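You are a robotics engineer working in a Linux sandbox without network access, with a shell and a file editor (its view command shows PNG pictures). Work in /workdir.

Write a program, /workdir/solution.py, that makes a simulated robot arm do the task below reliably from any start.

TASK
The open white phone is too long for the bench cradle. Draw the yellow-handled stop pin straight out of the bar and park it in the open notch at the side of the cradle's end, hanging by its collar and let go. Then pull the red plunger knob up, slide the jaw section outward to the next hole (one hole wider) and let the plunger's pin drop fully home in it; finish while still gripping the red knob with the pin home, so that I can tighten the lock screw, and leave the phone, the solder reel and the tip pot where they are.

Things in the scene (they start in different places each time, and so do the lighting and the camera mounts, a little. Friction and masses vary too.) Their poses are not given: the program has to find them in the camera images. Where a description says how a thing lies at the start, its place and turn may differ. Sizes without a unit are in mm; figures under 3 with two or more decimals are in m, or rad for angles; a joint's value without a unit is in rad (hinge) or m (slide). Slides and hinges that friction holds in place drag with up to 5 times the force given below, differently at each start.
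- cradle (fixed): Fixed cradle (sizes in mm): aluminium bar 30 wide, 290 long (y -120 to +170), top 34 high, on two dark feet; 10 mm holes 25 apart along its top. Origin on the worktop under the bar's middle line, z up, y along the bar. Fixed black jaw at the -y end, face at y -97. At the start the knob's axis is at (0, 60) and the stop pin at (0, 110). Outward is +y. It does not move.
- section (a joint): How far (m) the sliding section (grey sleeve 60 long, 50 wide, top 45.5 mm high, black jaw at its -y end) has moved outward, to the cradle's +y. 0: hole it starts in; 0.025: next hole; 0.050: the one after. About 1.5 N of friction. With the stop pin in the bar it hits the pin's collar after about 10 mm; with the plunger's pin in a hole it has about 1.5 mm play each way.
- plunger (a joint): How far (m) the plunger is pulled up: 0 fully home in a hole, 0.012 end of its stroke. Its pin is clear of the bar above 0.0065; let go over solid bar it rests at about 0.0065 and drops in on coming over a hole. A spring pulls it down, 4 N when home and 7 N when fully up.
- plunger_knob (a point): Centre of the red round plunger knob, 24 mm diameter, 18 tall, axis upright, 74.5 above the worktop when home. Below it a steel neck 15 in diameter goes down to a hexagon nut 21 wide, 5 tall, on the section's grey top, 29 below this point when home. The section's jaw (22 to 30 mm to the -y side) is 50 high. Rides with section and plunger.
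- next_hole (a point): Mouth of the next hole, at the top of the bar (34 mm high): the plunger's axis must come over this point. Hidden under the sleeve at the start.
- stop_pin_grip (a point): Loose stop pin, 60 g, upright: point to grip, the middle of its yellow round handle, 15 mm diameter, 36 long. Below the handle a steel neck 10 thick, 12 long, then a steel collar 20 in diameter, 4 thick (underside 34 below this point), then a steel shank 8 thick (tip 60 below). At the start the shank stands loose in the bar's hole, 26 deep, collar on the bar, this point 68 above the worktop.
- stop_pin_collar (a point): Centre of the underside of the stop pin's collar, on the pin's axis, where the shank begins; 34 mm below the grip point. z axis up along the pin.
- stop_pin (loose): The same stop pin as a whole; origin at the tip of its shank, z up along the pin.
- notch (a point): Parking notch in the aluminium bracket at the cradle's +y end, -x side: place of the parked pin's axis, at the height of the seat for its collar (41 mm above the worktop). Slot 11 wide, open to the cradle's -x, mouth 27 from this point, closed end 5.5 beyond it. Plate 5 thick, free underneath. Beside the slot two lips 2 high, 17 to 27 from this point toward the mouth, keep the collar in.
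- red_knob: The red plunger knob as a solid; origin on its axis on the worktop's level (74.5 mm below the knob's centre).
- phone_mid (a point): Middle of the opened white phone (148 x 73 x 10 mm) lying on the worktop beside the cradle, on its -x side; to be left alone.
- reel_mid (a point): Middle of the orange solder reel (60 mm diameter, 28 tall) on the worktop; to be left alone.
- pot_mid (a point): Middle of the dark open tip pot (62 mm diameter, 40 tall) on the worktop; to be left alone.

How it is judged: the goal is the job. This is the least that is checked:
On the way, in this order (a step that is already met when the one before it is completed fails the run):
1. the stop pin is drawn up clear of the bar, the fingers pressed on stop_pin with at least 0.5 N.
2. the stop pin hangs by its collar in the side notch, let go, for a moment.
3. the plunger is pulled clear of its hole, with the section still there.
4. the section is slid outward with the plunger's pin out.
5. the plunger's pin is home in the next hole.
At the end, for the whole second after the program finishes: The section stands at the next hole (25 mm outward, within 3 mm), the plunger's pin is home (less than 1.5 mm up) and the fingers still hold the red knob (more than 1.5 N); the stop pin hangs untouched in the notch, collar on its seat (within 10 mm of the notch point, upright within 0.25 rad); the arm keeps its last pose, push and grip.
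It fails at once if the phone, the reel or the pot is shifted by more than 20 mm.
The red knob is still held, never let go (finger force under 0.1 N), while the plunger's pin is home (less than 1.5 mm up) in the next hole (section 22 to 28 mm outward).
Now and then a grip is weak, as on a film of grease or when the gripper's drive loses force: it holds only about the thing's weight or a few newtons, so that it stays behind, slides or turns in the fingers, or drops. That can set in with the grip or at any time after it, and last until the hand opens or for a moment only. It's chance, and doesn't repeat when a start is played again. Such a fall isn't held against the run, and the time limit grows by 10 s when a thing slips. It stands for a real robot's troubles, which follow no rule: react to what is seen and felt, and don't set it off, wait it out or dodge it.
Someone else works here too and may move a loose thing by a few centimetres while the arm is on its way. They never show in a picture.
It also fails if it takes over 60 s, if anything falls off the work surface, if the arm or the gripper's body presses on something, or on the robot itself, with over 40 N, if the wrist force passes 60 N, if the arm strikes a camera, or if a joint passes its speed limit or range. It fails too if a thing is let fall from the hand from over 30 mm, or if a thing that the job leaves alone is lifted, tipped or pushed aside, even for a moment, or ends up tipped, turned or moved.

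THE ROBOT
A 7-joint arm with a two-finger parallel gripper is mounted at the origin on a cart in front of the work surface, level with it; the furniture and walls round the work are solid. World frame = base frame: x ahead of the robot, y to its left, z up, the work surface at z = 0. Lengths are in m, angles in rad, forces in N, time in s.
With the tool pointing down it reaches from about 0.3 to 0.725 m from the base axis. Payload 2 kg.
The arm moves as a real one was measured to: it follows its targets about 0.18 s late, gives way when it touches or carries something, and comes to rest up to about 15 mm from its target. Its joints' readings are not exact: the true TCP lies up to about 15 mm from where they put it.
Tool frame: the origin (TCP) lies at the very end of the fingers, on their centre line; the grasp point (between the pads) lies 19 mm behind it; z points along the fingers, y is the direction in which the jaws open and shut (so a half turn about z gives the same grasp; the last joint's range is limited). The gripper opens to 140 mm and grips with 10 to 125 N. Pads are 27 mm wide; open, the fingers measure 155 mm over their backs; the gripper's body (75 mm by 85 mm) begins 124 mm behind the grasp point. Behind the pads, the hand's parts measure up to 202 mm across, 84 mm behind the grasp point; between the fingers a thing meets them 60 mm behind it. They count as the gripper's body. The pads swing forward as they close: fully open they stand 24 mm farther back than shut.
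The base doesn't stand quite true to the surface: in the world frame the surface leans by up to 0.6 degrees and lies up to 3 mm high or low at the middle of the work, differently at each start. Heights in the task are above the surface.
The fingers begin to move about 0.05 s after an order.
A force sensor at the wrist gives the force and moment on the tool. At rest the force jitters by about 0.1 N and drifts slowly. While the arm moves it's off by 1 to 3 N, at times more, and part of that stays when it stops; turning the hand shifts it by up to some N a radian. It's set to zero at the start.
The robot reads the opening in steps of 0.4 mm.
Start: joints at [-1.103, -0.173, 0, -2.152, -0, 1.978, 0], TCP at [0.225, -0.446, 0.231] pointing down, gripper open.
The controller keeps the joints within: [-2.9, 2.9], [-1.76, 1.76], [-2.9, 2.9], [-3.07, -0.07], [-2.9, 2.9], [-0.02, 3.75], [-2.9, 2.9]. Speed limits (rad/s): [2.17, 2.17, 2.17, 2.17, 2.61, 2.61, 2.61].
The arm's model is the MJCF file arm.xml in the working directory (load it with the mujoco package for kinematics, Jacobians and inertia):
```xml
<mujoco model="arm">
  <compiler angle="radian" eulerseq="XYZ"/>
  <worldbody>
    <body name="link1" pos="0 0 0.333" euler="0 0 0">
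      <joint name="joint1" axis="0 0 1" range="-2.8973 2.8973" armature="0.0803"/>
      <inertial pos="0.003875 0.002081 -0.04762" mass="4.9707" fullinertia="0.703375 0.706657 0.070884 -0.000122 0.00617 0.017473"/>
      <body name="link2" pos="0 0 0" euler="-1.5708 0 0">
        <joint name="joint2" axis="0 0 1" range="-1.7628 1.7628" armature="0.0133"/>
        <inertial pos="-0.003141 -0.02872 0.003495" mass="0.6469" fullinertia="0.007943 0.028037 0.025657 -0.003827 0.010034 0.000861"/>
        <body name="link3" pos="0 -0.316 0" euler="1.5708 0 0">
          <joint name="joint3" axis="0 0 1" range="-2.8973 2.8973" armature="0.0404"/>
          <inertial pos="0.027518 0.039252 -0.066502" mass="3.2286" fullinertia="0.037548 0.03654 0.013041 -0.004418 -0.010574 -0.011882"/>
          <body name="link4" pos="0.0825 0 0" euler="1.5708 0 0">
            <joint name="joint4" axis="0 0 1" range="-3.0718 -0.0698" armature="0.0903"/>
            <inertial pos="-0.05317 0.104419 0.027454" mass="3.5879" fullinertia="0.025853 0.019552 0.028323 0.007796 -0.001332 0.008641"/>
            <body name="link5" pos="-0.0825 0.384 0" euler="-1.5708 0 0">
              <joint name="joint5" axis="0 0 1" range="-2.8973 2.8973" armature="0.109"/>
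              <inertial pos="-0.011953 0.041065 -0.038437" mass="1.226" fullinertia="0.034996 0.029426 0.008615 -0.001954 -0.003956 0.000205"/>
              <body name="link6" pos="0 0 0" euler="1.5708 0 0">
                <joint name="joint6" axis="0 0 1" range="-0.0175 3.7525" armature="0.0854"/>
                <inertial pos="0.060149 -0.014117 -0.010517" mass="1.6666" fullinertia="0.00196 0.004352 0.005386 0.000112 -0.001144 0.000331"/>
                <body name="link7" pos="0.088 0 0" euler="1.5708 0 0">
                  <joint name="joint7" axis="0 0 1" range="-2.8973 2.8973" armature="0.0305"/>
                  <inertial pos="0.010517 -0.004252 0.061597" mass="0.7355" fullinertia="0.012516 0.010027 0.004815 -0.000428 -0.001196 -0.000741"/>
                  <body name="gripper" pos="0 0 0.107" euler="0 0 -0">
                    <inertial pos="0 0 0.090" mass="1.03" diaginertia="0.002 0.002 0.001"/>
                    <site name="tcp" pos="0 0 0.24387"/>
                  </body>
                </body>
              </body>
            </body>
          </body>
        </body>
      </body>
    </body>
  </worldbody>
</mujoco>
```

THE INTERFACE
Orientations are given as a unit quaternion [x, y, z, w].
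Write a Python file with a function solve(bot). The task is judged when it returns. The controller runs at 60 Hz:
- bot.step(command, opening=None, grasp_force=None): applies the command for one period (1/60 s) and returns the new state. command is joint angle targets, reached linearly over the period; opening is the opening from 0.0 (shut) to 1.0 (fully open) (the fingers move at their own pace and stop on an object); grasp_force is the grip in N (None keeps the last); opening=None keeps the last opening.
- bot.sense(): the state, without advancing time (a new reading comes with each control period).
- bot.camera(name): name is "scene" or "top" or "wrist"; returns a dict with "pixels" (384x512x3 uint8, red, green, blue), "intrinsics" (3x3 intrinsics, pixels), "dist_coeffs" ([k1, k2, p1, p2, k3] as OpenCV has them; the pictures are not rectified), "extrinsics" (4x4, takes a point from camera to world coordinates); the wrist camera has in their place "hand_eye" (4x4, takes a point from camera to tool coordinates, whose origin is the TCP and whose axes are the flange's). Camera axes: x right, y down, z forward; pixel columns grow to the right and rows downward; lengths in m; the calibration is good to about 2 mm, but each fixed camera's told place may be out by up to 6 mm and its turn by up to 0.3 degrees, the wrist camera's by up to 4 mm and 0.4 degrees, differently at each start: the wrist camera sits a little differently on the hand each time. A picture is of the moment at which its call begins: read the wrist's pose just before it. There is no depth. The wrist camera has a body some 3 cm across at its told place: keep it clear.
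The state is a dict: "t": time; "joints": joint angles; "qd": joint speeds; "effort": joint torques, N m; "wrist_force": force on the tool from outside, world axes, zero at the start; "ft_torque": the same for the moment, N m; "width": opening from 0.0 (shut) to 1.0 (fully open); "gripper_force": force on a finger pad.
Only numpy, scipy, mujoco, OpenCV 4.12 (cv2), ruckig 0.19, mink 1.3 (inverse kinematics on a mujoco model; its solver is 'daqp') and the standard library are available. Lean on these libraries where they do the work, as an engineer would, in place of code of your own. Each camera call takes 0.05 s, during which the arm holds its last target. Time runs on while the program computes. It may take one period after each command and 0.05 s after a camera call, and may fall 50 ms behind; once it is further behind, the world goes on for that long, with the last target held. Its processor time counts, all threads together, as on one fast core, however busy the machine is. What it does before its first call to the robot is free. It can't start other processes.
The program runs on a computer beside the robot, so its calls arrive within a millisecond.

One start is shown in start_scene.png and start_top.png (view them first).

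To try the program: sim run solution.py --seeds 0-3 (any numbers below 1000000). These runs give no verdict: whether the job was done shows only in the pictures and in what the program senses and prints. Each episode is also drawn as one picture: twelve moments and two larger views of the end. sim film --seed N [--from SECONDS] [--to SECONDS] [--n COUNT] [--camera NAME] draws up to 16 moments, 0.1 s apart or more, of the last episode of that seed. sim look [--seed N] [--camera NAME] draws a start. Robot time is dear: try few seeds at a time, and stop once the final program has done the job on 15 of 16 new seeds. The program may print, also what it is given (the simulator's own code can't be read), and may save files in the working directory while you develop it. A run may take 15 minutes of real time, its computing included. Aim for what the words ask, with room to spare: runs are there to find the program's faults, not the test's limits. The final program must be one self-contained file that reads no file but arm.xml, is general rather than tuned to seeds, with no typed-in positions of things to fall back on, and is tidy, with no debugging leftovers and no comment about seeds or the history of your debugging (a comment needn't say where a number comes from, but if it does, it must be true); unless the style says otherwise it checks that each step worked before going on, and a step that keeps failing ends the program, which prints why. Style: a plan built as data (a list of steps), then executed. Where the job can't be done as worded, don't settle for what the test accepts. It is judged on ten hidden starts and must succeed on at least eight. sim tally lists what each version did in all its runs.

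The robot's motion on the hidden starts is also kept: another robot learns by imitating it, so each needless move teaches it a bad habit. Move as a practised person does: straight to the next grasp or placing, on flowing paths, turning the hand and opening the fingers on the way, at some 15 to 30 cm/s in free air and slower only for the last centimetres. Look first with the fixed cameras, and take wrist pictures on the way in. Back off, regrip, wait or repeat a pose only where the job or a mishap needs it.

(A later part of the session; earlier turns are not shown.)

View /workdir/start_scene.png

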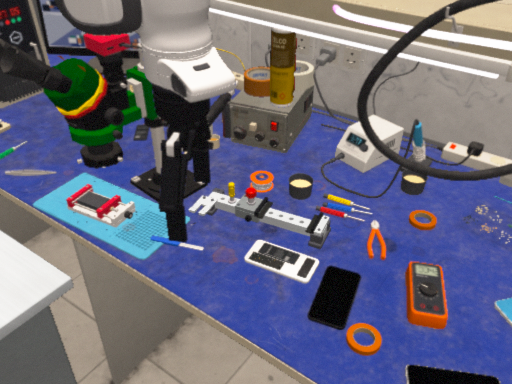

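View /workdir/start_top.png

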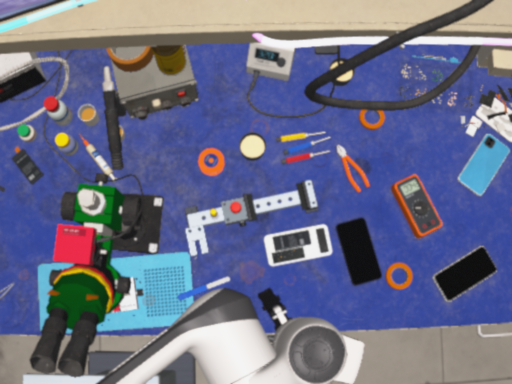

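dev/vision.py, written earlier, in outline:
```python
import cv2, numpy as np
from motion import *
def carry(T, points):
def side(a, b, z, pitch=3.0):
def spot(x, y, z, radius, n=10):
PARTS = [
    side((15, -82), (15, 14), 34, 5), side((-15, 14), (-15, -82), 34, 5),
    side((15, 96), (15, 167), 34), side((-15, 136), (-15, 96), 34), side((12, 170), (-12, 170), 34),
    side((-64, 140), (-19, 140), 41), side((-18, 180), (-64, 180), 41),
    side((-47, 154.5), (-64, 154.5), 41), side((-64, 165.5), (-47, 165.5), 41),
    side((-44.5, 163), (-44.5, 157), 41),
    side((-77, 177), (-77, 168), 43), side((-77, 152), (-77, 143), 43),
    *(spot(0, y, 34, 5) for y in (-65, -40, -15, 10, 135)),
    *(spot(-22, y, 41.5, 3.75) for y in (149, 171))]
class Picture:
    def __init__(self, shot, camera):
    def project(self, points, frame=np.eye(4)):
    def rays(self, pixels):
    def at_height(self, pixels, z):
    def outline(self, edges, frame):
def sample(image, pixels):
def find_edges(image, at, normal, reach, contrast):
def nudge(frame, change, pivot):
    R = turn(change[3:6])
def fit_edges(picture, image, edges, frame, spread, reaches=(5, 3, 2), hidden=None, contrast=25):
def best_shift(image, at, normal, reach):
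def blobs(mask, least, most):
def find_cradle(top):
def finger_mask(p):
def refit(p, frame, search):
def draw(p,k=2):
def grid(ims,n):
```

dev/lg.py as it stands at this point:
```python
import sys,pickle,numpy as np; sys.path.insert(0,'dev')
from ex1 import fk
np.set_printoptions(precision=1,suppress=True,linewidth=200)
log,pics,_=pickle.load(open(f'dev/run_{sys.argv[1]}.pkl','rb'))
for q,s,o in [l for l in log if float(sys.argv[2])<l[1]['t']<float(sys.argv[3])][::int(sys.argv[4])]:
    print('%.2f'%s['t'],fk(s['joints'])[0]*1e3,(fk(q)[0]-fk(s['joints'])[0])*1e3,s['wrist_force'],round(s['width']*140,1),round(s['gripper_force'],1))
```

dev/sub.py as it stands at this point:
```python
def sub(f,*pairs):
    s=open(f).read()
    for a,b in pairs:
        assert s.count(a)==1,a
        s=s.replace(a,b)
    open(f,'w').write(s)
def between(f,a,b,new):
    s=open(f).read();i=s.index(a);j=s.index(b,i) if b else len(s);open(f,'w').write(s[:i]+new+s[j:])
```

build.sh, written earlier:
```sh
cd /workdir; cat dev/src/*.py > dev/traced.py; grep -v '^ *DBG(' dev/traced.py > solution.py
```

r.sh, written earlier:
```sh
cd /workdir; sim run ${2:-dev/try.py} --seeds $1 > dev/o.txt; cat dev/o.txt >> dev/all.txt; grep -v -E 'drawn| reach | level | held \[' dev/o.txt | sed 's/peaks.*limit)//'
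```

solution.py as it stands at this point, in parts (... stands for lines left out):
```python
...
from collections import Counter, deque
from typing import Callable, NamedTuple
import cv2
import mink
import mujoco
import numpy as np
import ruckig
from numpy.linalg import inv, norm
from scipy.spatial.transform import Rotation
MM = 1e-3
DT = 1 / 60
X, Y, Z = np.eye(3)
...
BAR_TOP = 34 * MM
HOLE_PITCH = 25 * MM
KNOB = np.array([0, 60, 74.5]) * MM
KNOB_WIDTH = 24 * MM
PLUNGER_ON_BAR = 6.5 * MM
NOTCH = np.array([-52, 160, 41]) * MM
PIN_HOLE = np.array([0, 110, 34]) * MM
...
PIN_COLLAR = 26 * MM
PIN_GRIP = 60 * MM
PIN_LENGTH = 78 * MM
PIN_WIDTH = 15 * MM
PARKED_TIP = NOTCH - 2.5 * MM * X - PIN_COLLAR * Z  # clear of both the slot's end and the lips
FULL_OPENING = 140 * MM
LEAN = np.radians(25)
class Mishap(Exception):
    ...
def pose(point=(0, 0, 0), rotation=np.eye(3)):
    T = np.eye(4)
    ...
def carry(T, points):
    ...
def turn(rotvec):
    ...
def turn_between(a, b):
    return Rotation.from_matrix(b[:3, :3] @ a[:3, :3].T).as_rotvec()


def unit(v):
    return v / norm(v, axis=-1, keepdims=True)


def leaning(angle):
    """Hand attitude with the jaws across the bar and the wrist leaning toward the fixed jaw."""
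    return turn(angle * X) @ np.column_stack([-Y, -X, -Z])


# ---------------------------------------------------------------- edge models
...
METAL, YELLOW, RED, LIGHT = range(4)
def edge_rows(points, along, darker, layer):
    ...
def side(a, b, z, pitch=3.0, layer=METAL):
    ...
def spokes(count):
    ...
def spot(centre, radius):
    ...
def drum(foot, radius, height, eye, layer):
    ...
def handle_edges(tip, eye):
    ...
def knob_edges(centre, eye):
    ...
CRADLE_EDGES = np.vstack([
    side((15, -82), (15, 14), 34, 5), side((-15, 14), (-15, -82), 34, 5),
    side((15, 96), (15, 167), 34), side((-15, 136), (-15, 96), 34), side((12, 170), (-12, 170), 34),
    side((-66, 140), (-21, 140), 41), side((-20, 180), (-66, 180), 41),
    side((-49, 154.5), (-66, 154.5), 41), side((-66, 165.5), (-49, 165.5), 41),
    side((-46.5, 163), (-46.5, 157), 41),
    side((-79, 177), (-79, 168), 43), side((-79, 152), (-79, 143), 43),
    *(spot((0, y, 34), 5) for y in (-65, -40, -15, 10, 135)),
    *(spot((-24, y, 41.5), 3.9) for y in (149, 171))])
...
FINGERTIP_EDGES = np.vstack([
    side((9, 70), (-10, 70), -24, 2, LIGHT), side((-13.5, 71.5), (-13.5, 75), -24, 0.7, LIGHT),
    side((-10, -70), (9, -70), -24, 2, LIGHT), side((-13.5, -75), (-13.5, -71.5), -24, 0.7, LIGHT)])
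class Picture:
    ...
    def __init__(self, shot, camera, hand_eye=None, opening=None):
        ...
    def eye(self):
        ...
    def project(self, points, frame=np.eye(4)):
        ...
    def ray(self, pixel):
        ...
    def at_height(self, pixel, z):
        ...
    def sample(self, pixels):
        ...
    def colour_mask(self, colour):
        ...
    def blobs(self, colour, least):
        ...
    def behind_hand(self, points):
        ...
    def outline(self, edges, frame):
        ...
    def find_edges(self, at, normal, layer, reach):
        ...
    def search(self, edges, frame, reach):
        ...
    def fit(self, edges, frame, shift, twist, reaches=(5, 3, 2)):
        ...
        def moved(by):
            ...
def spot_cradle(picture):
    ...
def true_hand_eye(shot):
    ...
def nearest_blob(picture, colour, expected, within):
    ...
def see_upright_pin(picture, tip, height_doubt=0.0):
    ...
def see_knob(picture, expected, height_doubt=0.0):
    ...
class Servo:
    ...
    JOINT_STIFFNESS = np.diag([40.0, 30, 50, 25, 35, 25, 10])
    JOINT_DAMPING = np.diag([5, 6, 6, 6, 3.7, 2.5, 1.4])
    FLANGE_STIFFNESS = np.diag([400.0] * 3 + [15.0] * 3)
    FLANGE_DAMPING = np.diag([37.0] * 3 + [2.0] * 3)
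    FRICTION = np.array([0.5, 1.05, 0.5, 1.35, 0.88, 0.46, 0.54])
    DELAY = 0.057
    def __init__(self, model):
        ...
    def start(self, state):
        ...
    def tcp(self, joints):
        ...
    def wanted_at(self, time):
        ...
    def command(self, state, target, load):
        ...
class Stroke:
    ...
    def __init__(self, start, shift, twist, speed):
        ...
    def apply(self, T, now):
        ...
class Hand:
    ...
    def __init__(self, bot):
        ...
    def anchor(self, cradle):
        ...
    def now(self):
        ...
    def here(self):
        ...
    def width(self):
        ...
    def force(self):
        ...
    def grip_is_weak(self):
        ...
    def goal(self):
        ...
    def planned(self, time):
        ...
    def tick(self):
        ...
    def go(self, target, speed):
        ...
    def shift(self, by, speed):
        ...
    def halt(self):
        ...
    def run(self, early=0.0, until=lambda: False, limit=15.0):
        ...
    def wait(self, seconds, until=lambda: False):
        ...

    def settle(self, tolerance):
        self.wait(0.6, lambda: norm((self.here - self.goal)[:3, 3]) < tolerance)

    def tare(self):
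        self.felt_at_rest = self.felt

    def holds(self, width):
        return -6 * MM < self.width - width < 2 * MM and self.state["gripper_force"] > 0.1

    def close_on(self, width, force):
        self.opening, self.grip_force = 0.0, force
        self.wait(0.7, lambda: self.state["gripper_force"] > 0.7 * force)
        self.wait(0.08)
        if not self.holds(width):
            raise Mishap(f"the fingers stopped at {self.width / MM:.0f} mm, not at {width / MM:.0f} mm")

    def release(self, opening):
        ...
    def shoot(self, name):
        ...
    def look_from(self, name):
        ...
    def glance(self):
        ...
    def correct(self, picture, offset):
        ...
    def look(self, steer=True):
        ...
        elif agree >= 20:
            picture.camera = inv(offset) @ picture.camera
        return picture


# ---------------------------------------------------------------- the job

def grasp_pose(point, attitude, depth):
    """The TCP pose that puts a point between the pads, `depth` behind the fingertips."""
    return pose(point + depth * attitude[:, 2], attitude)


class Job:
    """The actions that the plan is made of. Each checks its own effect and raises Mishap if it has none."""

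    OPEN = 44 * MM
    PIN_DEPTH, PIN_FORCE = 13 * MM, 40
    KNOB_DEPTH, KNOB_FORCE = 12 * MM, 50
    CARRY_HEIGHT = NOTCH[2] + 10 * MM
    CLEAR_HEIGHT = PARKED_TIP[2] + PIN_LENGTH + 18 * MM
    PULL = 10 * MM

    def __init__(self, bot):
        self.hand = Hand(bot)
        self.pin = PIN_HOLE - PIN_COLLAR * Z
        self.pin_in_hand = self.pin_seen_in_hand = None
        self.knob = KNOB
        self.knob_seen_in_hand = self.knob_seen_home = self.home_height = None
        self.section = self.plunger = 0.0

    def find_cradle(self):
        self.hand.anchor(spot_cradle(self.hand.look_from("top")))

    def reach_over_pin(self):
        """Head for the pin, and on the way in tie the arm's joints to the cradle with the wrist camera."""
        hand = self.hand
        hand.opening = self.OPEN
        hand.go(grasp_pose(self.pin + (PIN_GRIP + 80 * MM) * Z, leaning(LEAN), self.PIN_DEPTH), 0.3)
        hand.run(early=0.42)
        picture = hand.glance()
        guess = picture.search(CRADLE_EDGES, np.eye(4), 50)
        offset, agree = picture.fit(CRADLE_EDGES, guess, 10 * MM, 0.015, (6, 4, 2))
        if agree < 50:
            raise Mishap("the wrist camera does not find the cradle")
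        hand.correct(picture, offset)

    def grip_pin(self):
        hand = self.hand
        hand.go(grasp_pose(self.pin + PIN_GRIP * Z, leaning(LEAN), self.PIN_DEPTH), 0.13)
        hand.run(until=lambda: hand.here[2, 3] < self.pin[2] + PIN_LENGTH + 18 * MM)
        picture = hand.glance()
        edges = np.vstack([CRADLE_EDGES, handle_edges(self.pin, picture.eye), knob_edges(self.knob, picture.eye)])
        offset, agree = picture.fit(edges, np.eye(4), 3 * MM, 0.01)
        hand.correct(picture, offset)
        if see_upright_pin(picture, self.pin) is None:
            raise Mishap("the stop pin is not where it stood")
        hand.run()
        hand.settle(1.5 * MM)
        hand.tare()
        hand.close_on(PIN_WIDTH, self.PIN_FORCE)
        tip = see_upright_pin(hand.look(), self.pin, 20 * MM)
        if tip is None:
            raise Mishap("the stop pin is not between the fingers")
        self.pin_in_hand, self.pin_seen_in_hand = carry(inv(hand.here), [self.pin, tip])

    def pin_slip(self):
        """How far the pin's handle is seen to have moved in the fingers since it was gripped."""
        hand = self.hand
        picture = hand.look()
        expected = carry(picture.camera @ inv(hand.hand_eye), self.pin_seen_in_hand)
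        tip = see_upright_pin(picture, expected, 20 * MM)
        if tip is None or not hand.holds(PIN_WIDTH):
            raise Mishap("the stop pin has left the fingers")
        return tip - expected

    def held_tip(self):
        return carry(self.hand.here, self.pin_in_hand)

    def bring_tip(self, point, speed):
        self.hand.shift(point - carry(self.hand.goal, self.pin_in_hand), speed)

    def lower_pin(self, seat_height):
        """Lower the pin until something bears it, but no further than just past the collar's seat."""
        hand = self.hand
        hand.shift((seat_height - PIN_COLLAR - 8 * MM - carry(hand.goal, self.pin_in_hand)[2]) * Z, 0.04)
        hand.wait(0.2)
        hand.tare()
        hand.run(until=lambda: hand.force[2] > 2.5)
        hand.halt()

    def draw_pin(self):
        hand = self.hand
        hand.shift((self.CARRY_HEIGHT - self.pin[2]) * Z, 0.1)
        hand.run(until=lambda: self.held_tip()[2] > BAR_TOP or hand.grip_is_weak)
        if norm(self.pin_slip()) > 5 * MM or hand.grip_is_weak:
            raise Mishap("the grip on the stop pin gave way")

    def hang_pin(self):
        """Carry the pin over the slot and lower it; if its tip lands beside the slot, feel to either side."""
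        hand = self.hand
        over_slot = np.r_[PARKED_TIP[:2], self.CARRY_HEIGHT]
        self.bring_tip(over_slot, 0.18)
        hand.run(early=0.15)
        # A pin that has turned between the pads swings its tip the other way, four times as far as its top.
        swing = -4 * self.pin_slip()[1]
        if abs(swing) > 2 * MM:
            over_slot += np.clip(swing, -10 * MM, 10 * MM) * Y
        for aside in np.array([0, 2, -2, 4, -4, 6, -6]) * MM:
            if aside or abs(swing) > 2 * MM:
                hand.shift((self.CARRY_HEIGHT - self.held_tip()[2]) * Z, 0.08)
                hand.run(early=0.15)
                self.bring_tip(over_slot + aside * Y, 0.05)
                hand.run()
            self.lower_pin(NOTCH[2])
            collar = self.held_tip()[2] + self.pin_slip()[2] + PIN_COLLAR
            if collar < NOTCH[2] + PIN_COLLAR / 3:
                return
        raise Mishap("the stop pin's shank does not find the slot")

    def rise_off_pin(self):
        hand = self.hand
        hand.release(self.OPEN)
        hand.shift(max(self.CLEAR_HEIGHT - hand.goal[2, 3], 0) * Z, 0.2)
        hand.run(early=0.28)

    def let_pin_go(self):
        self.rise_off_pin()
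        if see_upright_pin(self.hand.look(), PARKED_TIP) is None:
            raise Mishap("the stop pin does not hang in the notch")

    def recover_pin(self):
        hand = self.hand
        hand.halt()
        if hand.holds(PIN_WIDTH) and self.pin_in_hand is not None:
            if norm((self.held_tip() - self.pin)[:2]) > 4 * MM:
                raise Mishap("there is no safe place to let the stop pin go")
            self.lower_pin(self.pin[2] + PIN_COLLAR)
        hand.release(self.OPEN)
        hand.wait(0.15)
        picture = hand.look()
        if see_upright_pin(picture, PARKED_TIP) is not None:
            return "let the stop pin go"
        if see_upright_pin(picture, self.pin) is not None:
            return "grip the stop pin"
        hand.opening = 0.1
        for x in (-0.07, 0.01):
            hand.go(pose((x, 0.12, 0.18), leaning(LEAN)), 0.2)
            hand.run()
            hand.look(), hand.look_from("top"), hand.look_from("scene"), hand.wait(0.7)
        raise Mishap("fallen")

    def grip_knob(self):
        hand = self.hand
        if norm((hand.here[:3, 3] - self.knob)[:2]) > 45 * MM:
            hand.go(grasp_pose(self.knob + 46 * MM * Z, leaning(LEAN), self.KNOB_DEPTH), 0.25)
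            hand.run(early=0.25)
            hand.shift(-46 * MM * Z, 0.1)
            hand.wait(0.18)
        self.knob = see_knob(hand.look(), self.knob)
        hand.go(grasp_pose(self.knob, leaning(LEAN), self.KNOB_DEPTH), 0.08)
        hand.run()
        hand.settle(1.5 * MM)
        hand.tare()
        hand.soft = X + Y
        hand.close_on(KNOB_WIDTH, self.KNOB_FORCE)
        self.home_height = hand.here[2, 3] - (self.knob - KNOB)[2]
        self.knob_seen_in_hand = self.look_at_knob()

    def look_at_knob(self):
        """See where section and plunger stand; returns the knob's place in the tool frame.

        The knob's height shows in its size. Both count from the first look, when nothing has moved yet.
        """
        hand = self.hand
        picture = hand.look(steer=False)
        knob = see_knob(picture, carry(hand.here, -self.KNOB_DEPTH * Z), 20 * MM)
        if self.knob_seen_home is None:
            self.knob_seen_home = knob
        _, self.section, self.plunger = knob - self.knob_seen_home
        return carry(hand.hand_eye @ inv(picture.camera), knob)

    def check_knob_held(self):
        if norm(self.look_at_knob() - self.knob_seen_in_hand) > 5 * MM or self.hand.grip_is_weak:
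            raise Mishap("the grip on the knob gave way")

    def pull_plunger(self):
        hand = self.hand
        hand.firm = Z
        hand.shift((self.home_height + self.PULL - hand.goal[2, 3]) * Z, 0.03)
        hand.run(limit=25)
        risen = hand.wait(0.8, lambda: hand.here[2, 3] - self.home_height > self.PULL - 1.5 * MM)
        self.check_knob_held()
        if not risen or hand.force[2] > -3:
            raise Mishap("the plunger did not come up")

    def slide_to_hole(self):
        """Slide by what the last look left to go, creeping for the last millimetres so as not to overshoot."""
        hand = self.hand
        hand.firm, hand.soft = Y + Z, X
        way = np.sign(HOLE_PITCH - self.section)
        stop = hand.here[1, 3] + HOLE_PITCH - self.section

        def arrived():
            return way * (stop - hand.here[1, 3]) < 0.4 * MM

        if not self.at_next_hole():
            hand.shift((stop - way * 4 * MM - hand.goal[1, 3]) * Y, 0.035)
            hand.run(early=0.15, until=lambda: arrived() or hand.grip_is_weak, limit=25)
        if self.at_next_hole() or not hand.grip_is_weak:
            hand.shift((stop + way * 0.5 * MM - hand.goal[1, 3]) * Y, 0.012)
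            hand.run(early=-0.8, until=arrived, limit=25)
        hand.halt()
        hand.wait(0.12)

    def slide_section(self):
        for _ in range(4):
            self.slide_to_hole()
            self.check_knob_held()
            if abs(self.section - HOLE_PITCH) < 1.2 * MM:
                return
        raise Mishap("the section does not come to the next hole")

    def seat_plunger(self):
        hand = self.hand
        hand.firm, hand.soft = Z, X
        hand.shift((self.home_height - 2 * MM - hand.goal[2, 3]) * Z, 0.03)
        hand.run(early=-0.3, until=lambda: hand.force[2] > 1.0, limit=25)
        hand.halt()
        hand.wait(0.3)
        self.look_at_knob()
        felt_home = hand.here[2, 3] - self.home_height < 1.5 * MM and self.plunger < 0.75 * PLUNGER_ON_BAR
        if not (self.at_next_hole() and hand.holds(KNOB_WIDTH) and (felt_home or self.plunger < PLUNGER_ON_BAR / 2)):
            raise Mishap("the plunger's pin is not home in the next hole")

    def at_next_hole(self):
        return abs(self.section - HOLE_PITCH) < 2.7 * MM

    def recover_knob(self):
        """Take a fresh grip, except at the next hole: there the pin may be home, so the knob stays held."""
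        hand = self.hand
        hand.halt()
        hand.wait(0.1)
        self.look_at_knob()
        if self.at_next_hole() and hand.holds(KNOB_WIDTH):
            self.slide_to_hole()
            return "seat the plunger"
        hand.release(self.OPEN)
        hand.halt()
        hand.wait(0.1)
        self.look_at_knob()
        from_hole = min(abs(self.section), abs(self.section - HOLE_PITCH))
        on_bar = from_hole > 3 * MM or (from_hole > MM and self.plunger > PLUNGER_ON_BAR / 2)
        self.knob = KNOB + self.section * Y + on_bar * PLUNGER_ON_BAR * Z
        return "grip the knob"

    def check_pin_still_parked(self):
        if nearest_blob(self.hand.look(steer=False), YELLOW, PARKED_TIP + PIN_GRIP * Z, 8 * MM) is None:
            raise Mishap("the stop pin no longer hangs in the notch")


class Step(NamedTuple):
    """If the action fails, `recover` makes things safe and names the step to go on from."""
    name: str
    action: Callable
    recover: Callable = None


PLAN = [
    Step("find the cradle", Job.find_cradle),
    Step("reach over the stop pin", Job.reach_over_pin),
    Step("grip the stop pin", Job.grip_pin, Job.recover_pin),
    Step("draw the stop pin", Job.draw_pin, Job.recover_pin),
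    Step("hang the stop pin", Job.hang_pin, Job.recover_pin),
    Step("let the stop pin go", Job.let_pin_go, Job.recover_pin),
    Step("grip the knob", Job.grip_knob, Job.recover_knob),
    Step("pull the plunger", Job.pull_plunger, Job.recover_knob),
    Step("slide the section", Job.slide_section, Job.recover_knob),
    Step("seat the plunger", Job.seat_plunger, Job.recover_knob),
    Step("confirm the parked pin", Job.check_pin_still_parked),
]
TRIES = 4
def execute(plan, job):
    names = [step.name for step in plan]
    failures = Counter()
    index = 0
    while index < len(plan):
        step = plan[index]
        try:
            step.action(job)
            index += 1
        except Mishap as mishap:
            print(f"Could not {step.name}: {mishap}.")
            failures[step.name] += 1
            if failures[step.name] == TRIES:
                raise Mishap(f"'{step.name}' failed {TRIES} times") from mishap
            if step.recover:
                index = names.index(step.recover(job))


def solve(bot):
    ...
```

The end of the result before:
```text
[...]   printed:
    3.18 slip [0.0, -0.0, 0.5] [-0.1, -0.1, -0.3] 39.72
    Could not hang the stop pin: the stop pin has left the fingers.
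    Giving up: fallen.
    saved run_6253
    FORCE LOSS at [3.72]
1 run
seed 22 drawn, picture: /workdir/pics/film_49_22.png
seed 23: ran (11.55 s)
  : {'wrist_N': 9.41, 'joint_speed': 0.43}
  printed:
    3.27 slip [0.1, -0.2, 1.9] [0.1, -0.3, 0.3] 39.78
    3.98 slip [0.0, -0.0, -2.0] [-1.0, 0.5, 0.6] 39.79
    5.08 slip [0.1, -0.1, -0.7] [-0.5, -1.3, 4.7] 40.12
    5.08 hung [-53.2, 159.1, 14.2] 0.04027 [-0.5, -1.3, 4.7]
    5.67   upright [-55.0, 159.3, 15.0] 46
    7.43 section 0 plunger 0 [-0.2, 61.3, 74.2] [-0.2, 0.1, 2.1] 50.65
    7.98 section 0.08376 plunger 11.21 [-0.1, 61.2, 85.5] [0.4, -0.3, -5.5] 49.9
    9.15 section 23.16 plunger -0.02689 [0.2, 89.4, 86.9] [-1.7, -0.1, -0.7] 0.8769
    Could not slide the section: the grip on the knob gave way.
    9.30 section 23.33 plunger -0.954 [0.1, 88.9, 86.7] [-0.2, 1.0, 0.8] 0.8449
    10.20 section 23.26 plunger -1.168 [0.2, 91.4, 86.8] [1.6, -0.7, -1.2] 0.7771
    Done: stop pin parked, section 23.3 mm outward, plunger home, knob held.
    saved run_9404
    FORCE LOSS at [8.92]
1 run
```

```bash
cd /workdir; python3 - <<'E'
import sys,pickle,cv2;sys.path.insert(0,'dev')
from vision import grid
ims=[]
for k in (8508,6253):
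    P=pickle.load(open(f'dev/run_{k}.pkl','rb'))[1]
    ims+=[cv2.resize(im,(640,480),interpolation=cv2.INTER_CUBIC) for im in (P[-6]['pixels'],P[-3]['pixels'],P[-1]['pixels'][130:280,130:330])]
cv2.imwrite('dev/a.png',grid(ims,3))
E
python3 dev/lg.py 9404 8.8 10.3 4
```

View /workdir/dev/a.png

```text
8.82 [ 512.8 -311.2   72.8] [ 2.5 23.7 15.1] [ 0.2 -6.2 -7.3] 20.9 50.1
8.88 [ 513.  -310.2   72.5] [ 2.6 22.9 15.8] [ 0.2 -6.1 -7.5] 20.9 50.1
8.95 [ 513.1 -309.8   72.6] [ 3.2 24.5 15.3] [ 0.7 -4.1 -5.1] 23.8 2.2
9.02 [ 514.1 -306.4   74.2] [2.  1.1 1.2] [-0.7 -2.2 -1.9] 23.8 0.9
9.08 [ 514.6 -305.3   75.8] [-0.3 -7.5 -7.2] [-2.2 -0.4 -1.4] 23.8 1.2
9.20 [ 514.  -305.9   75.3] [-4.2 -3.4 -2.1] [ 0.7 -0.2  0.3] 23.8 0.9
9.32 [ 514.1 -306.    75.3] [-2.1  3.6  1.5] [ 0.4 -0.2 -0.2] 23.8 0.8
9.38 [ 514.1 -305.9   75.3] [-0.6  6.6  0.6] [ 0.2 -1.3 -0.7] 23.8 0.8
9.45 [ 514.2 -305.7   75.3] [ 0.1 11.7  2.2] [-0.6 -2.3 -0.1] 23.8 0.9
9.52 [ 514.2 -305.5   75.4] [ 0.6 13.3  2.8] [-0.1 -3.3 -1.1] 23.8 0.9
9.58 [ 514.5 -304.8   75.5] [-0.6 13.6  2.3] [-1.  -2.8 -0.4] 23.8 0.9
9.65 [ 514.7 -303.6   75.6] [2.4 1.7 1.8] [-0.3 -2.8 -0.7] 23.8 0.9
9.72 [ 515.  -303.    75.7] [-2.9 -6.6 -3.4] [-1.1 -2.  -0. ] 23.8 1.0
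9.78 [ 514.7 -303.2   75.7] [ -0.6 -12.1  -7.6] [ 1.2 -0.7 -0.6] 23.8 0.9
9.85 [ 514.7 -303.7   75.5] [ -5.9  -5.5 -16.3] [ 0.3 -0.5  1.1] 23.8 0.9
9.92 [ 514.6 -304.1   74.7] [-9.2  1.8 -0.5] [ 0.5 -1.3  0.9] 23.8 0.9
9.98 [ 514.5 -304.    74.6] [-4.2  9.8  3.9] [ 0.7 -1.4  0.3] 23.8 0.9
10.05 [ 514.5 -303.8   74.8] [-2.5  9.4  5.4] [ 1.5 -2.6 -2.2] 23.8 1.0
10.12 [ 514.5 -303.7   74.9] [2.  7.2 8.3] [ 1.6 -2.5 -2.1] 23.8 1.0
```

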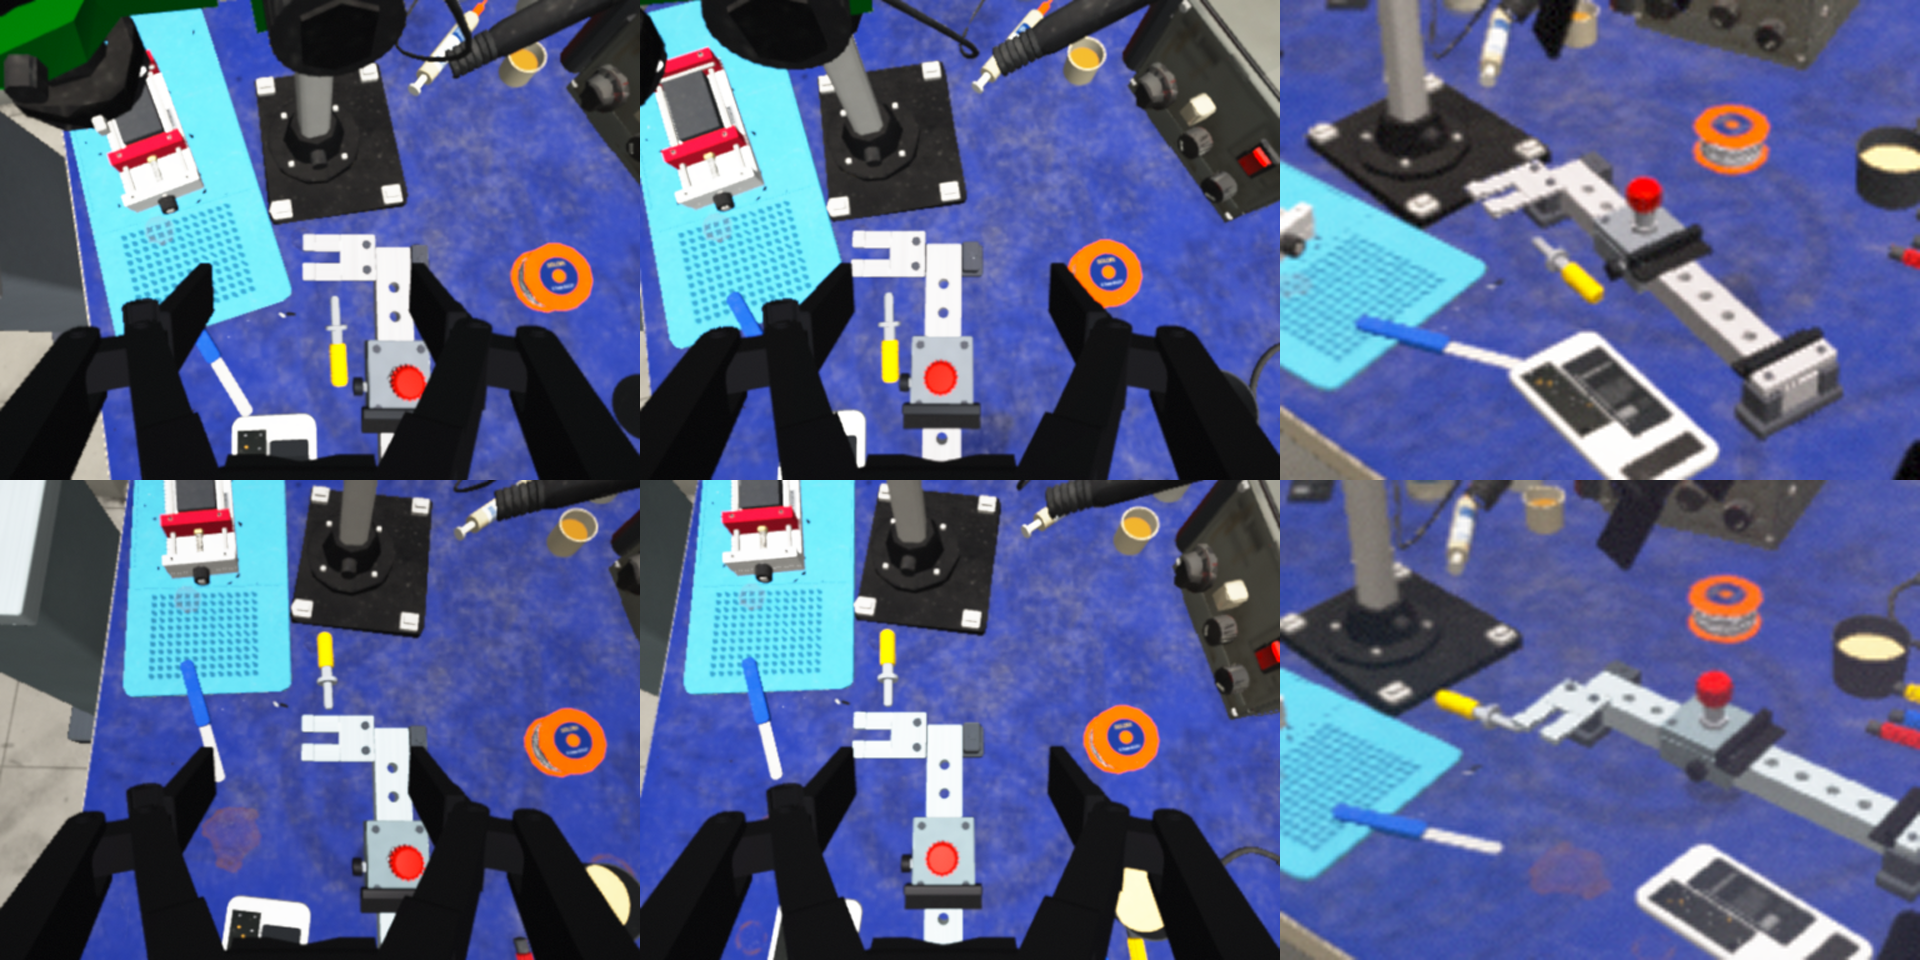

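```bash
cd /workdir; python3 - <<'E'
import sys;sys.path.insert(0,'dev')
from sub import *
f='dev/src/3_motion.py'
sub(f,('''        self.wait(0.7, lambda: self.state["gripper_force"] > 0.7 * force)
        self.wait(0.08)
''','''        self.wait(0.7, lambda: self.holds(width))
        self.wait(0.11)
'''),
('''    def holds(self, width):
''','''    def holds(self, width):
        """Whether the fingers press on something of this width; the pads give a few millimetres."""
'''))
f='dev/src/4_job.py'
between(f,"    def grip_pin","        hand.settle(1.5 * MM)",'''    def line_up_on_pin(self):
        """Start down, and level the cradle's frame by the tall parts in view, the pin and the knob."""
        hand = self.hand
        hand.go(self.pin_grasp(), 0.13)
        hand.run(until=lambda: hand.here[2, 3] < self.pin[2] + PIN_LENGTH + 20 * MM)
        picture = hand.glance()
        edges = np.vstack([CRADLE_EDGES, handle_edges(self.pin, picture.eye), knob_edges(self.knob, picture.eye)])
        offset, _ = picture.fit(edges, np.eye(4), 3 * MM, 0.01)
        DBG('level', _, offset)
        hand.correct(picture, offset)
        if see_upright_pin(picture, self.pin) is None:
            raise Mishap("the stop pin is not in its hole")

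    def pin_grasp(self):
        return grasp_pose(self.pin + PIN_GRIP * Z, self.PIN_DEPTH)

    def grip_pin(self):
        hand = self.hand
        self.pin_in_hand = None
        hand.go(self.pin_grasp(), 0.1)
        hand.run()
''')
between(f,"def grasp_pose","class Job",'''def grasp_pose(point, depth):
    """The TCP pose that puts a point between the pads, `depth` behind the fingertips."""
    attitude = turn(LEAN * X) @ np.column_stack([-Y, -X, -Z])
    return pose(point + depth * attitude[:, 2], attitude)


''')
between('dev/src/1_head.py',"def leaning",None,"")
s=open(f).read().replace("leaning(LEAN), ","");open(f,'w').write(s)
sub(f,("grasp_pose(self.pin + (PIN_GRIP + 80 * MM) * Z, self.PIN_DEPTH)","pose(80 * MM * Z) @ self.pin_grasp()"))
between(f,"    def rise_off_pin","    def grip_knob",'''    def let_pin_go(self):
        hand = self.hand
        hand.release(self.OPEN)
        hand.shift((self.CLEAR_HEIGHT - hand.goal[2, 3]) * Z, 0.2)
        hand.run(early=0.28)
        if see_upright_pin(hand.look(), PARKED_TIP) is None:
            raise Mishap("the stop pin does not hang in the notch")

    def recover_pin(self):
        """Put a pin that is still held back in its hole, open, and go on from where it is seen to stand."""
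        hand = self.hand
        hand.halt()
        if hand.holds(PIN_WIDTH) and self.pin_in_hand is not None:
            if norm((self.held_tip() - self.pin)[:2]) < 4 * MM:
                self.lower_pin(BAR_TOP)
            elif see_upright_pin(hand.look(), PARKED_TIP) is None:
                raise Mishap("the stop pin is askew in the fingers, with no safe place to let it go")
        hand.release(self.OPEN)
        hand.wait(0.12)
        picture = hand.look()
        if see_upright_pin(picture, PARKED_TIP) is not None:
            return "let the stop pin go"
        tip = see_upright_pin(picture, PIN_HOLE - PIN_COLLAR * Z)
        if tip is None:
            raise Mishap("the stop pin stands neither in its hole nor in the notch; it has to be picked up by hand")
        self.pin = tip
        return "grip the stop pin"

''')
sub(f,('''            elif see_upright_pin(hand.look(), PARKED_TIP) is None:
''','''            else:
'''))
sub(f,('''            if norm((self.held_tip() - self.pin)[:2]) < 4 * MM:
                self.lower_pin(BAR_TOP)
            else:
                raise Mishap("the stop pin is askew in the fingers, with no safe place to let it go")
''','''            if norm((self.held_tip() - self.pin)[:2]) > 4 * MM:
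                raise Mishap("the stop pin is askew in the fingers, with no safe place to let it go")
            self.lower_pin(BAR_TOP)
'''),
("            return way * (stop - hand.here[1, 3]) < 0.4 * MM","            return way * (stop - hand.here[1, 3] - self.ARM_GIVE * hand.force[1]) < 0.8 * MM"),
("stop + way * 0.5 * MM","stop + way * 1.5 * MM"),
("    PULL = 10 * MM\n","    PULL = 10 * MM\n    ARM_GIVE = 0.2 * MM  # per newton, beyond what the joints read\n"),
('''    def check_knob_held(self):
        if norm(self.look_at_knob() - self.knob_seen_in_hand) > 5 * MM or self.hand.grip_is_weak:
''','''    def knob_slipped(self):
        return norm(self.look_at_knob() - self.knob_seen_in_hand) > 3.5 * MM or self.hand.grip_is_weak

    def check_knob_held(self):
        if self.knob_slipped():
'''),
("        hand.run(limit=25)\n        risen = hand.wait(0.8, lambda: hand.here[2, 3] - self.home_height > self.PULL - 1.5 * MM)\n",
"        if hand.run(until=lambda: hand.grip_is_weak, limit=25):\n            raise Mishap(\"the grip on the knob gave way\")\n        risen = hand.wait(0.8, lambda: hand.here[2, 3] - self.home_height > self.PULL - 1.5 * MM)\n"),
('''        hand.halt()
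        hand.wait(0.3)
        self.look_at_knob()
''','''        hand.halt()
        if hand.grip_is_weak:
            hand.grip_force = 2 * self.KNOB_FORCE
        hand.wait(0.3)
        self.look_at_knob()
'''),
('''        if not (self.at_next_hole() and hand.holds(KNOB_WIDTH) and (felt_home or self.plunger < PLUNGER_ON_BAR / 2)):
            raise Mishap("the plunger's pin is not home in the next hole")
''','''        if not (self.at_next_hole() and (felt_home or self.plunger < PLUNGER_ON_BAR / 2)):
            raise Mishap("the plunger's pin is not home in the next hole")
        if not hand.holds(KNOB_WIDTH) or hand.state["gripper_force"] < 2:
            raise Mishap("the fingers have no hold on the knob")
'''),
('    Step("grip the stop pin"','    Step("line up on the stop pin", Job.line_up_on_pin, Job.recover_pin),\n    Step("grip the stop pin"'),
("Job.seat_plunger, Job.recover_knob","Job.seat_plunger, Job.recover_seating"),
('''                index = names.index(step.recover(job))
''','''                index = names.index(step.recover(job))
            else:
                job.hand.wait(0.2)
'''),
('''    """If the action fails, `recover` makes things safe and names the step to go on from."""''','''    """If the action fails, `recover` names the step to go on from; a step without one is tried again."""\n'''))
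between(f,"    def recover_knob","        hand.release(self.OPEN)\n        hand.halt()",'''    def recover_knob(self):
        """Take a fresh grip, except at the next hole: there the pin may drop home, so the knob stays held."""
        self.hand.halt()
        self.hand.wait(0.1)
        self.look_at_knob()
        if not (self.at_next_hole() and self.hand.holds(KNOB_WIDTH)):
            return self.open_for_fresh_grip()
        self.slide_to_hole()
        return "seat the plunger"

    def recover_seating(self):
        """Nudge the pin over the hole; let go only if the grip has failed with the pin plainly on the bar."""
        if self.knob_slipped() and (self.plunger > 0.75 * PLUNGER_ON_BAR or not self.hand.holds(KNOB_WIDTH)):
            return self.open_for_fresh_grip()
        self.slide_to_hole()
        return "seat the plunger"

    def open_for_fresh_grip(self):
        hand = self.hand
''')
E
sh dev/build.sh; sed -n '/the job$/,$p' solution.py; sh dev/r.sh 24-25
```

```text
undefined set()
unused ['max_velocity', 'target_position', 'max_jerk'] long []
# ---------------------------------------------------------------- the job

def grasp_pose(point, depth):
    """The TCP pose that puts a point between the pads, `depth` behind the fingertips."""
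    attitude = turn(LEAN * X) @ np.column_stack([-Y, -X, -Z])
    return pose(point + depth * attitude[:, 2], attitude)


class Job:
    """The actions that the plan is made of. Each checks its own effect and raises Mishap if it has none."""

    OPEN = 44 * MM
    PIN_DEPTH, PIN_FORCE = 13 * MM, 40
    KNOB_DEPTH, KNOB_FORCE = 12 * MM, 50
    CARRY_HEIGHT = NOTCH[2] + 10 * MM
    CLEAR_HEIGHT = PARKED_TIP[2] + PIN_LENGTH + 18 * MM
    PULL = 10 * MM
    ARM_GIVE = 0.2 * MM  # per newton, beyond what the joints read

    def __init__(self, bot):
        self.hand = Hand(bot)
        self.pin = PIN_HOLE - PIN_COLLAR * Z
        self.pin_in_hand = self.pin_seen_in_hand = None
        self.knob = KNOB
        self.knob_seen_in_hand = self.knob_seen_home = self.home_height = None
        self.section = self.plunger = 0.0

    def find_cradle(self):
        self.hand.anchor(spot_cradle(self.hand.look_from("top")))

    def reach_over_pin(self):
        """Head for the pin, and on the way in tie the arm's joints to the cradle with the wrist camera."""
        hand = self.hand
        hand.opening = self.OPEN
        hand.go(pose(80 * MM * Z) @ self.pin_grasp(), 0.3)
        hand.run(early=0.42)
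        picture = hand.glance()
        guess = picture.search(CRADLE_EDGES, np.eye(4), 50)
        offset, agree = picture.fit(CRADLE_EDGES, guess, 10 * MM, 0.015, (6, 4, 2))
        if agree < 50:
            raise Mishap("the wrist camera does not find the cradle")
        hand.correct(picture, offset)

    def line_up_on_pin(self):
        """Start down, and level the cradle's frame by the tall parts in view, the pin and the knob."""
        hand = self.hand
        hand.go(self.pin_grasp(), 0.13)
        hand.run(until=lambda: hand.here[2, 3] < self.pin[2] + PIN_LENGTH + 20 * MM)
        picture = hand.glance()
        edges = np.vstack([CRADLE_EDGES, handle_edges(self.pin, picture.eye), knob_edges(self.knob, picture.eye)])
        offset, _ = picture.fit(edges, np.eye(4), 3 * MM, 0.01)
        hand.correct(picture, offset)
        if see_upright_pin(picture, self.pin) is None:
            raise Mishap("the stop pin is not in its hole")

    def pin_grasp(self):
        return grasp_pose(self.pin + PIN_GRIP * Z, self.PIN_DEPTH)

    def grip_pin(self):
        hand = self.hand
        self.pin_in_hand = None
        hand.go(self.pin_grasp(), 0.1)
        hand.run()
        hand.settle(1.5 * MM)
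        hand.tare()
        hand.close_on(PIN_WIDTH, self.PIN_FORCE)
        tip = see_upright_pin(hand.look(), self.pin, 20 * MM)
        if tip is None:
            raise Mishap("the stop pin is not between the fingers")
        self.pin_in_hand, self.pin_seen_in_hand = carry(inv(hand.here), [self.pin, tip])

    def pin_slip(self):
        """How far the pin's handle is seen to have moved in the fingers since it was gripped."""
        hand = self.hand
        picture = hand.look()
        expected = carry(picture.camera @ inv(hand.hand_eye), self.pin_seen_in_hand)
        tip = see_upright_pin(picture, expected, 20 * MM)
        if tip is None or not hand.holds(PIN_WIDTH):
            raise Mishap("the stop pin has left the fingers")
        return tip - expected

    def held_tip(self):
        return carry(self.hand.here, self.pin_in_hand)

    def bring_tip(self, point, speed):
        self.hand.shift(point - carry(self.hand.goal, self.pin_in_hand), speed)

    def lower_pin(self, seat_height):
        """Lower the pin until something bears it, but no further than just past the collar's seat."""
        hand = self.hand
        hand.shift((seat_height - PIN_COLLAR - 8 * MM - carry(hand.goal, self.pin_in_hand)[2]) * Z, 0.04)
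        hand.wait(0.2)
        hand.tare()
        hand.run(until=lambda: hand.force[2] > 2.5)
        hand.halt()

    def draw_pin(self):
        hand = self.hand
        hand.shift((self.CARRY_HEIGHT - self.pin[2]) * Z, 0.1)
        hand.run(until=lambda: self.held_tip()[2] > BAR_TOP or hand.grip_is_weak)
        if norm(self.pin_slip()) > 5 * MM or hand.grip_is_weak:
            raise Mishap("the grip on the stop pin gave way")

    def hang_pin(self):
        """Carry the pin over the slot and lower it; if its tip lands beside the slot, feel to either side."""
        hand = self.hand
        over_slot = np.r_[PARKED_TIP[:2], self.CARRY_HEIGHT]
        self.bring_tip(over_slot, 0.18)
        hand.run(early=0.15)
        # A pin that has turned between the pads swings its tip the other way, four times as far as its top.
        swing = -4 * self.pin_slip()[1]
        if abs(swing) > 2 * MM:
            over_slot += np.clip(swing, -10 * MM, 10 * MM) * Y
        for aside in np.array([0, 2, -2, 4, -4, 6, -6]) * MM:
            if aside or abs(swing) > 2 * MM:
                hand.shift((self.CARRY_HEIGHT - self.held_tip()[2]) * Z, 0.08)
                hand.run(early=0.15)
                self.bring_tip(over_slot + aside * Y, 0.05)
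                hand.run()
            self.lower_pin(NOTCH[2])
            collar = self.held_tip()[2] + self.pin_slip()[2] + PIN_COLLAR
            if collar < NOTCH[2] + PIN_COLLAR / 3:
                return
        raise Mishap("the stop pin's shank does not find the slot")

    def let_pin_go(self):
        hand = self.hand
        hand.release(self.OPEN)
        hand.shift((self.CLEAR_HEIGHT - hand.goal[2, 3]) * Z, 0.2)
        hand.run(early=0.28)
        if see_upright_pin(hand.look(), PARKED_TIP) is None:
            raise Mishap("the stop pin does not hang in the notch")

    def recover_pin(self):
        """Put a pin that is still held back in its hole, open, and go on from where it is seen to stand."""
        hand = self.hand
        hand.halt()
        if hand.holds(PIN_WIDTH) and self.pin_in_hand is not None:
            if norm((self.held_tip() - self.pin)[:2]) > 4 * MM:
                raise Mishap("the stop pin is askew in the fingers, with no safe place to let it go")
            self.lower_pin(BAR_TOP)
        hand.release(self.OPEN)
        hand.wait(0.12)
        picture = hand.look()
        if see_upright_pin(picture, PARKED_TIP) is not None:
            return "let the stop pin go"
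        tip = see_upright_pin(picture, PIN_HOLE - PIN_COLLAR * Z)
        if tip is None:
            raise Mishap("the stop pin stands neither in its hole nor in the notch; it has to be picked up by hand")
        self.pin = tip
        return "grip the stop pin"

    def grip_knob(self):
        hand = self.hand
        if norm((hand.here[:3, 3] - self.knob)[:2]) > 45 * MM:
            hand.go(grasp_pose(self.knob + 46 * MM * Z, self.KNOB_DEPTH), 0.25)
            hand.run(early=0.25)
            hand.shift(-46 * MM * Z, 0.1)
            hand.wait(0.18)
        self.knob = see_knob(hand.look(), self.knob)
        hand.go(grasp_pose(self.knob, self.KNOB_DEPTH), 0.08)
        hand.run()
        hand.settle(1.5 * MM)
        hand.tare()
        hand.soft = X + Y
        hand.close_on(KNOB_WIDTH, self.KNOB_FORCE)
        self.home_height = hand.here[2, 3] - (self.knob - KNOB)[2]
        self.knob_seen_in_hand = self.look_at_knob()

    def look_at_knob(self):
        """See where section and plunger stand; returns the knob's place in the tool frame.

        The knob's height shows in its size. Both count from the first look, when nothing has moved yet.
        """
        hand = self.hand
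        picture = hand.look(steer=False)
        knob = see_knob(picture, carry(hand.here, -self.KNOB_DEPTH * Z), 20 * MM)
        if self.knob_seen_home is None:
            self.knob_seen_home = knob
        _, self.section, self.plunger = knob - self.knob_seen_home
        return carry(hand.hand_eye @ inv(picture.camera), knob)

    def knob_slipped(self):
        return norm(self.look_at_knob() - self.knob_seen_in_hand) > 3.5 * MM or self.hand.grip_is_weak

    def check_knob_held(self):
        if self.knob_slipped():
            raise Mishap("the grip on the knob gave way")

    def pull_plunger(self):
        hand = self.hand
        hand.firm = Z
        hand.shift((self.home_height + self.PULL - hand.goal[2, 3]) * Z, 0.03)
        if hand.run(until=lambda: hand.grip_is_weak, limit=25):
            raise Mishap("the grip on the knob gave way")
        risen = hand.wait(0.8, lambda: hand.here[2, 3] - self.home_height > self.PULL - 1.5 * MM)
        self.check_knob_held()
        if not risen or hand.force[2] > -3:
            raise Mishap("the plunger did not come up")

    def slide_to_hole(self):
        """Slide by what the last look left to go, creeping for the last millimetres so as not to overshoot."""
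        hand = self.hand
        hand.firm, hand.soft = Y + Z, X
        way = np.sign(HOLE_PITCH - self.section)
        stop = hand.here[1, 3] + HOLE_PITCH - self.section

        def arrived():
            return way * (stop - hand.here[1, 3] - self.ARM_GIVE * hand.force[1]) < 0.8 * MM

        if not self.at_next_hole():
            hand.shift((stop - way * 4 * MM - hand.goal[1, 3]) * Y, 0.035)
            hand.run(early=0.15, until=lambda: arrived() or hand.grip_is_weak, limit=25)
        if self.at_next_hole() or not hand.grip_is_weak:
            hand.shift((stop + way * 1.5 * MM - hand.goal[1, 3]) * Y, 0.012)
            hand.run(early=-0.8, until=arrived, limit=25)
        hand.halt()
        hand.wait(0.12)

    def slide_section(self):
        for _ in range(4):
            self.slide_to_hole()
            self.check_knob_held()
            if abs(self.section - HOLE_PITCH) < 1.2 * MM:
                return
        raise Mishap("the section does not come to the next hole")

    def seat_plunger(self):
        hand = self.hand
        hand.firm, hand.soft = Z, X
        hand.shift((self.home_height - 2 * MM - hand.goal[2, 3]) * Z, 0.03)
        hand.run(early=-0.3, until=lambda: hand.force[2] > 1.0, limit=25)
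        hand.halt()
        if hand.grip_is_weak:
            hand.grip_force = 2 * self.KNOB_FORCE
        hand.wait(0.3)
        self.look_at_knob()
        felt_home = hand.here[2, 3] - self.home_height < 1.5 * MM and self.plunger < 0.75 * PLUNGER_ON_BAR
        if not (self.at_next_hole() and (felt_home or self.plunger < PLUNGER_ON_BAR / 2)):
            raise Mishap("the plunger's pin is not home in the next hole")
        if not hand.holds(KNOB_WIDTH) or hand.state["gripper_force"] < 2:
            raise Mishap("the fingers have no hold on the knob")

    def at_next_hole(self):
        return abs(self.section - HOLE_PITCH) < 2.7 * MM

    def recover_knob(self):
        """Take a fresh grip, except at the next hole: there the pin may drop home, so the knob stays held."""
        self.hand.halt()
        self.hand.wait(0.1)
        self.look_at_knob()
        if not (self.at_next_hole() and self.hand.holds(KNOB_WIDTH)):
            return self.open_for_fresh_grip()
        self.slide_to_hole()
        return "seat the plunger"

    def recover_seating(self):
        """Nudge the pin over the hole; let go only if the grip has failed with the pin plainly on the bar."""
        if self.knob_slipped() and (self.plunger > 0.75 * PLUNGER_ON_BAR or not self.hand.holds(KNOB_WIDTH)):
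            return self.open_for_fresh_grip()
        self.slide_to_hole()
        return "seat the plunger"

    def open_for_fresh_grip(self):
        hand = self.hand
        hand.release(self.OPEN)
        hand.halt()
        hand.wait(0.1)
        self.look_at_knob()
        from_hole = min(abs(self.section), abs(self.section - HOLE_PITCH))
        on_bar = from_hole > 3 * MM or (from_hole > MM and self.plunger > PLUNGER_ON_BAR / 2)
        self.knob = KNOB + self.section * Y + on_bar * PLUNGER_ON_BAR * Z
        return "grip the knob"

    def check_pin_still_parked(self):
        if nearest_blob(self.hand.look(steer=False), YELLOW, PARKED_TIP + PIN_GRIP * Z, 8 * MM) is None:
            raise Mishap("the stop pin no longer hangs in the notch")


class Step(NamedTuple):
    """If the action fails, `recover` names the step to go on from; a step without one is tried again."""

    name: str
    action: Callable
    recover: Callable = None


PLAN = [
    Step("find the cradle", Job.find_cradle),
    Step("reach over the stop pin", Job.reach_over_pin),
    Step("line up on the stop pin", Job.line_up_on_pin, Job.recover_pin),
    Step("grip the stop pin", Job.grip_pin, Job.recover_pin),
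    Step("draw the stop pin", Job.draw_pin, Job.recover_pin),
    Step("hang the stop pin", Job.hang_pin, Job.recover_pin),
    Step("let the stop pin go", Job.let_pin_go, Job.recover_pin),
    Step("grip the knob", Job.grip_knob, Job.recover_knob),
    Step("pull the plunger", Job.pull_plunger, Job.recover_knob),
    Step("slide the section", Job.slide_section, Job.recover_knob),
    Step("seat the plunger", Job.seat_plunger, Job.recover_seating),
    Step("confirm the parked pin", Job.check_pin_still_parked),
]
TRIES = 4


def execute(plan, job):
    names = [step.name for step in plan]
    failures = Counter()
    index = 0
    while index < len(plan):
        step = plan[index]
        try:
            step.action(job)
            index += 1
        except Mishap as mishap:
            print(f"Could not {step.name}: {mishap}.")
            failures[step.name] += 1
            if failures[step.name] == TRIES:
                raise Mishap(f"'{step.name}' failed {TRIES} times") from mishap
            if step.recover:
                index = names.index(step.recover(job))
            else:
                job.hand.wait(0.2)


def solve(bot):
    cv2.setNumThreads(1)
    job = Job(bot)
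    try:
        execute(PLAN, job)
        print(f"Done: stop pin parked, section {job.section / MM:.1f} mm outward, plunger home, knob held.")
    except Mishap as mishap:
        job.hand.halt()
        job.hand.wait(0.3)
        print(f"Giving up: {mishap}.")
seed 24: ran (11.96 s, 0.06 s of it while the program computed)
  : {'wrist_N': 10.51, 'joint_speed': 0.59}
  printed:
    3.40 slip [0.3, -0.1, 2.6] [0.0, -0.0, 0.0] 39.8
    4.12 slip [-0.0, 0.0, -0.5] [-0.9, 0.7, -1.2] 39.8
    5.23 slip [0.2, -0.2, 1.8] [-0.6, -1.3, 4.6] 40.13
    5.23 hung [-53.6, 159.0, 13.6] 0.04211 [-0.6, -1.3, 4.6]
    5.83   upright [-53.9, 158.7, 15.0] 34
    7.70 section 0 plunger 0 [0.1, 61.9, 74.4] [0.5, 0.4, -0.3] 51.59
    8.25 section 0.3078 plunger 8.406 [0.3, 62.0, 84.0] [0.2, 0.9, -5.7] 51.21
    9.57 section 25.66 plunger 9.453 [0.3, 87.9, 84.6] [0.6, -4.8, -6.4] 51.25
    10.55 section 25.4 plunger -0.2984 [0.1, 87.7, 74.6] [1.2, -1.3, 2.2] 51.87
    Done: stop pin parked, section 25.4 mm outward, plunger home, knob held.
    saved run_4483
seed 25: ran (11.53 s)
  : {'wrist_N': 10.55, 'joint_speed': 0.56}
  printed:
    3.18 slip [0.0, -0.0, 0.7] [-0.1, -0.2, -0.3] 39.75
    3.90 slip [-0.0, -0.0, -0.7] [-1.1, 1.1, -0.6] 39.77
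    5.03 slip [0.0, 0.1, -1.9] [-0.6, -0.4, 4.4] 40.16
    5.03 hung [-53.8, 158.9, 13.6] 0.03805 [-0.6, -0.4, 4.4]
    5.62   upright [-53.4, 158.9, 15.0] 46
    7.40 section 0 plunger 0 [0.5, 61.3, 74.6] [-0.2, 0.2, 3.3] 51.11
    7.97 section 0.1662 plunger 11.25 [0.5, 61.3, 86.0] [0.6, 0.4, -5.5] 50.19
    9.30 section 25.72 plunger 9.628 [0.7, 87.8, 85.0] [0.8, -5.6, -6.5] 50.39
    10.18 section 25.63 plunger -0.1123 [0.6, 87.3, 75.0] [1.6, -1.6, -0.5] 50.6
    Done: stop pin parked, section 25.6 mm outward, plunger home, knob held.
    saved run_7358
2 run
```

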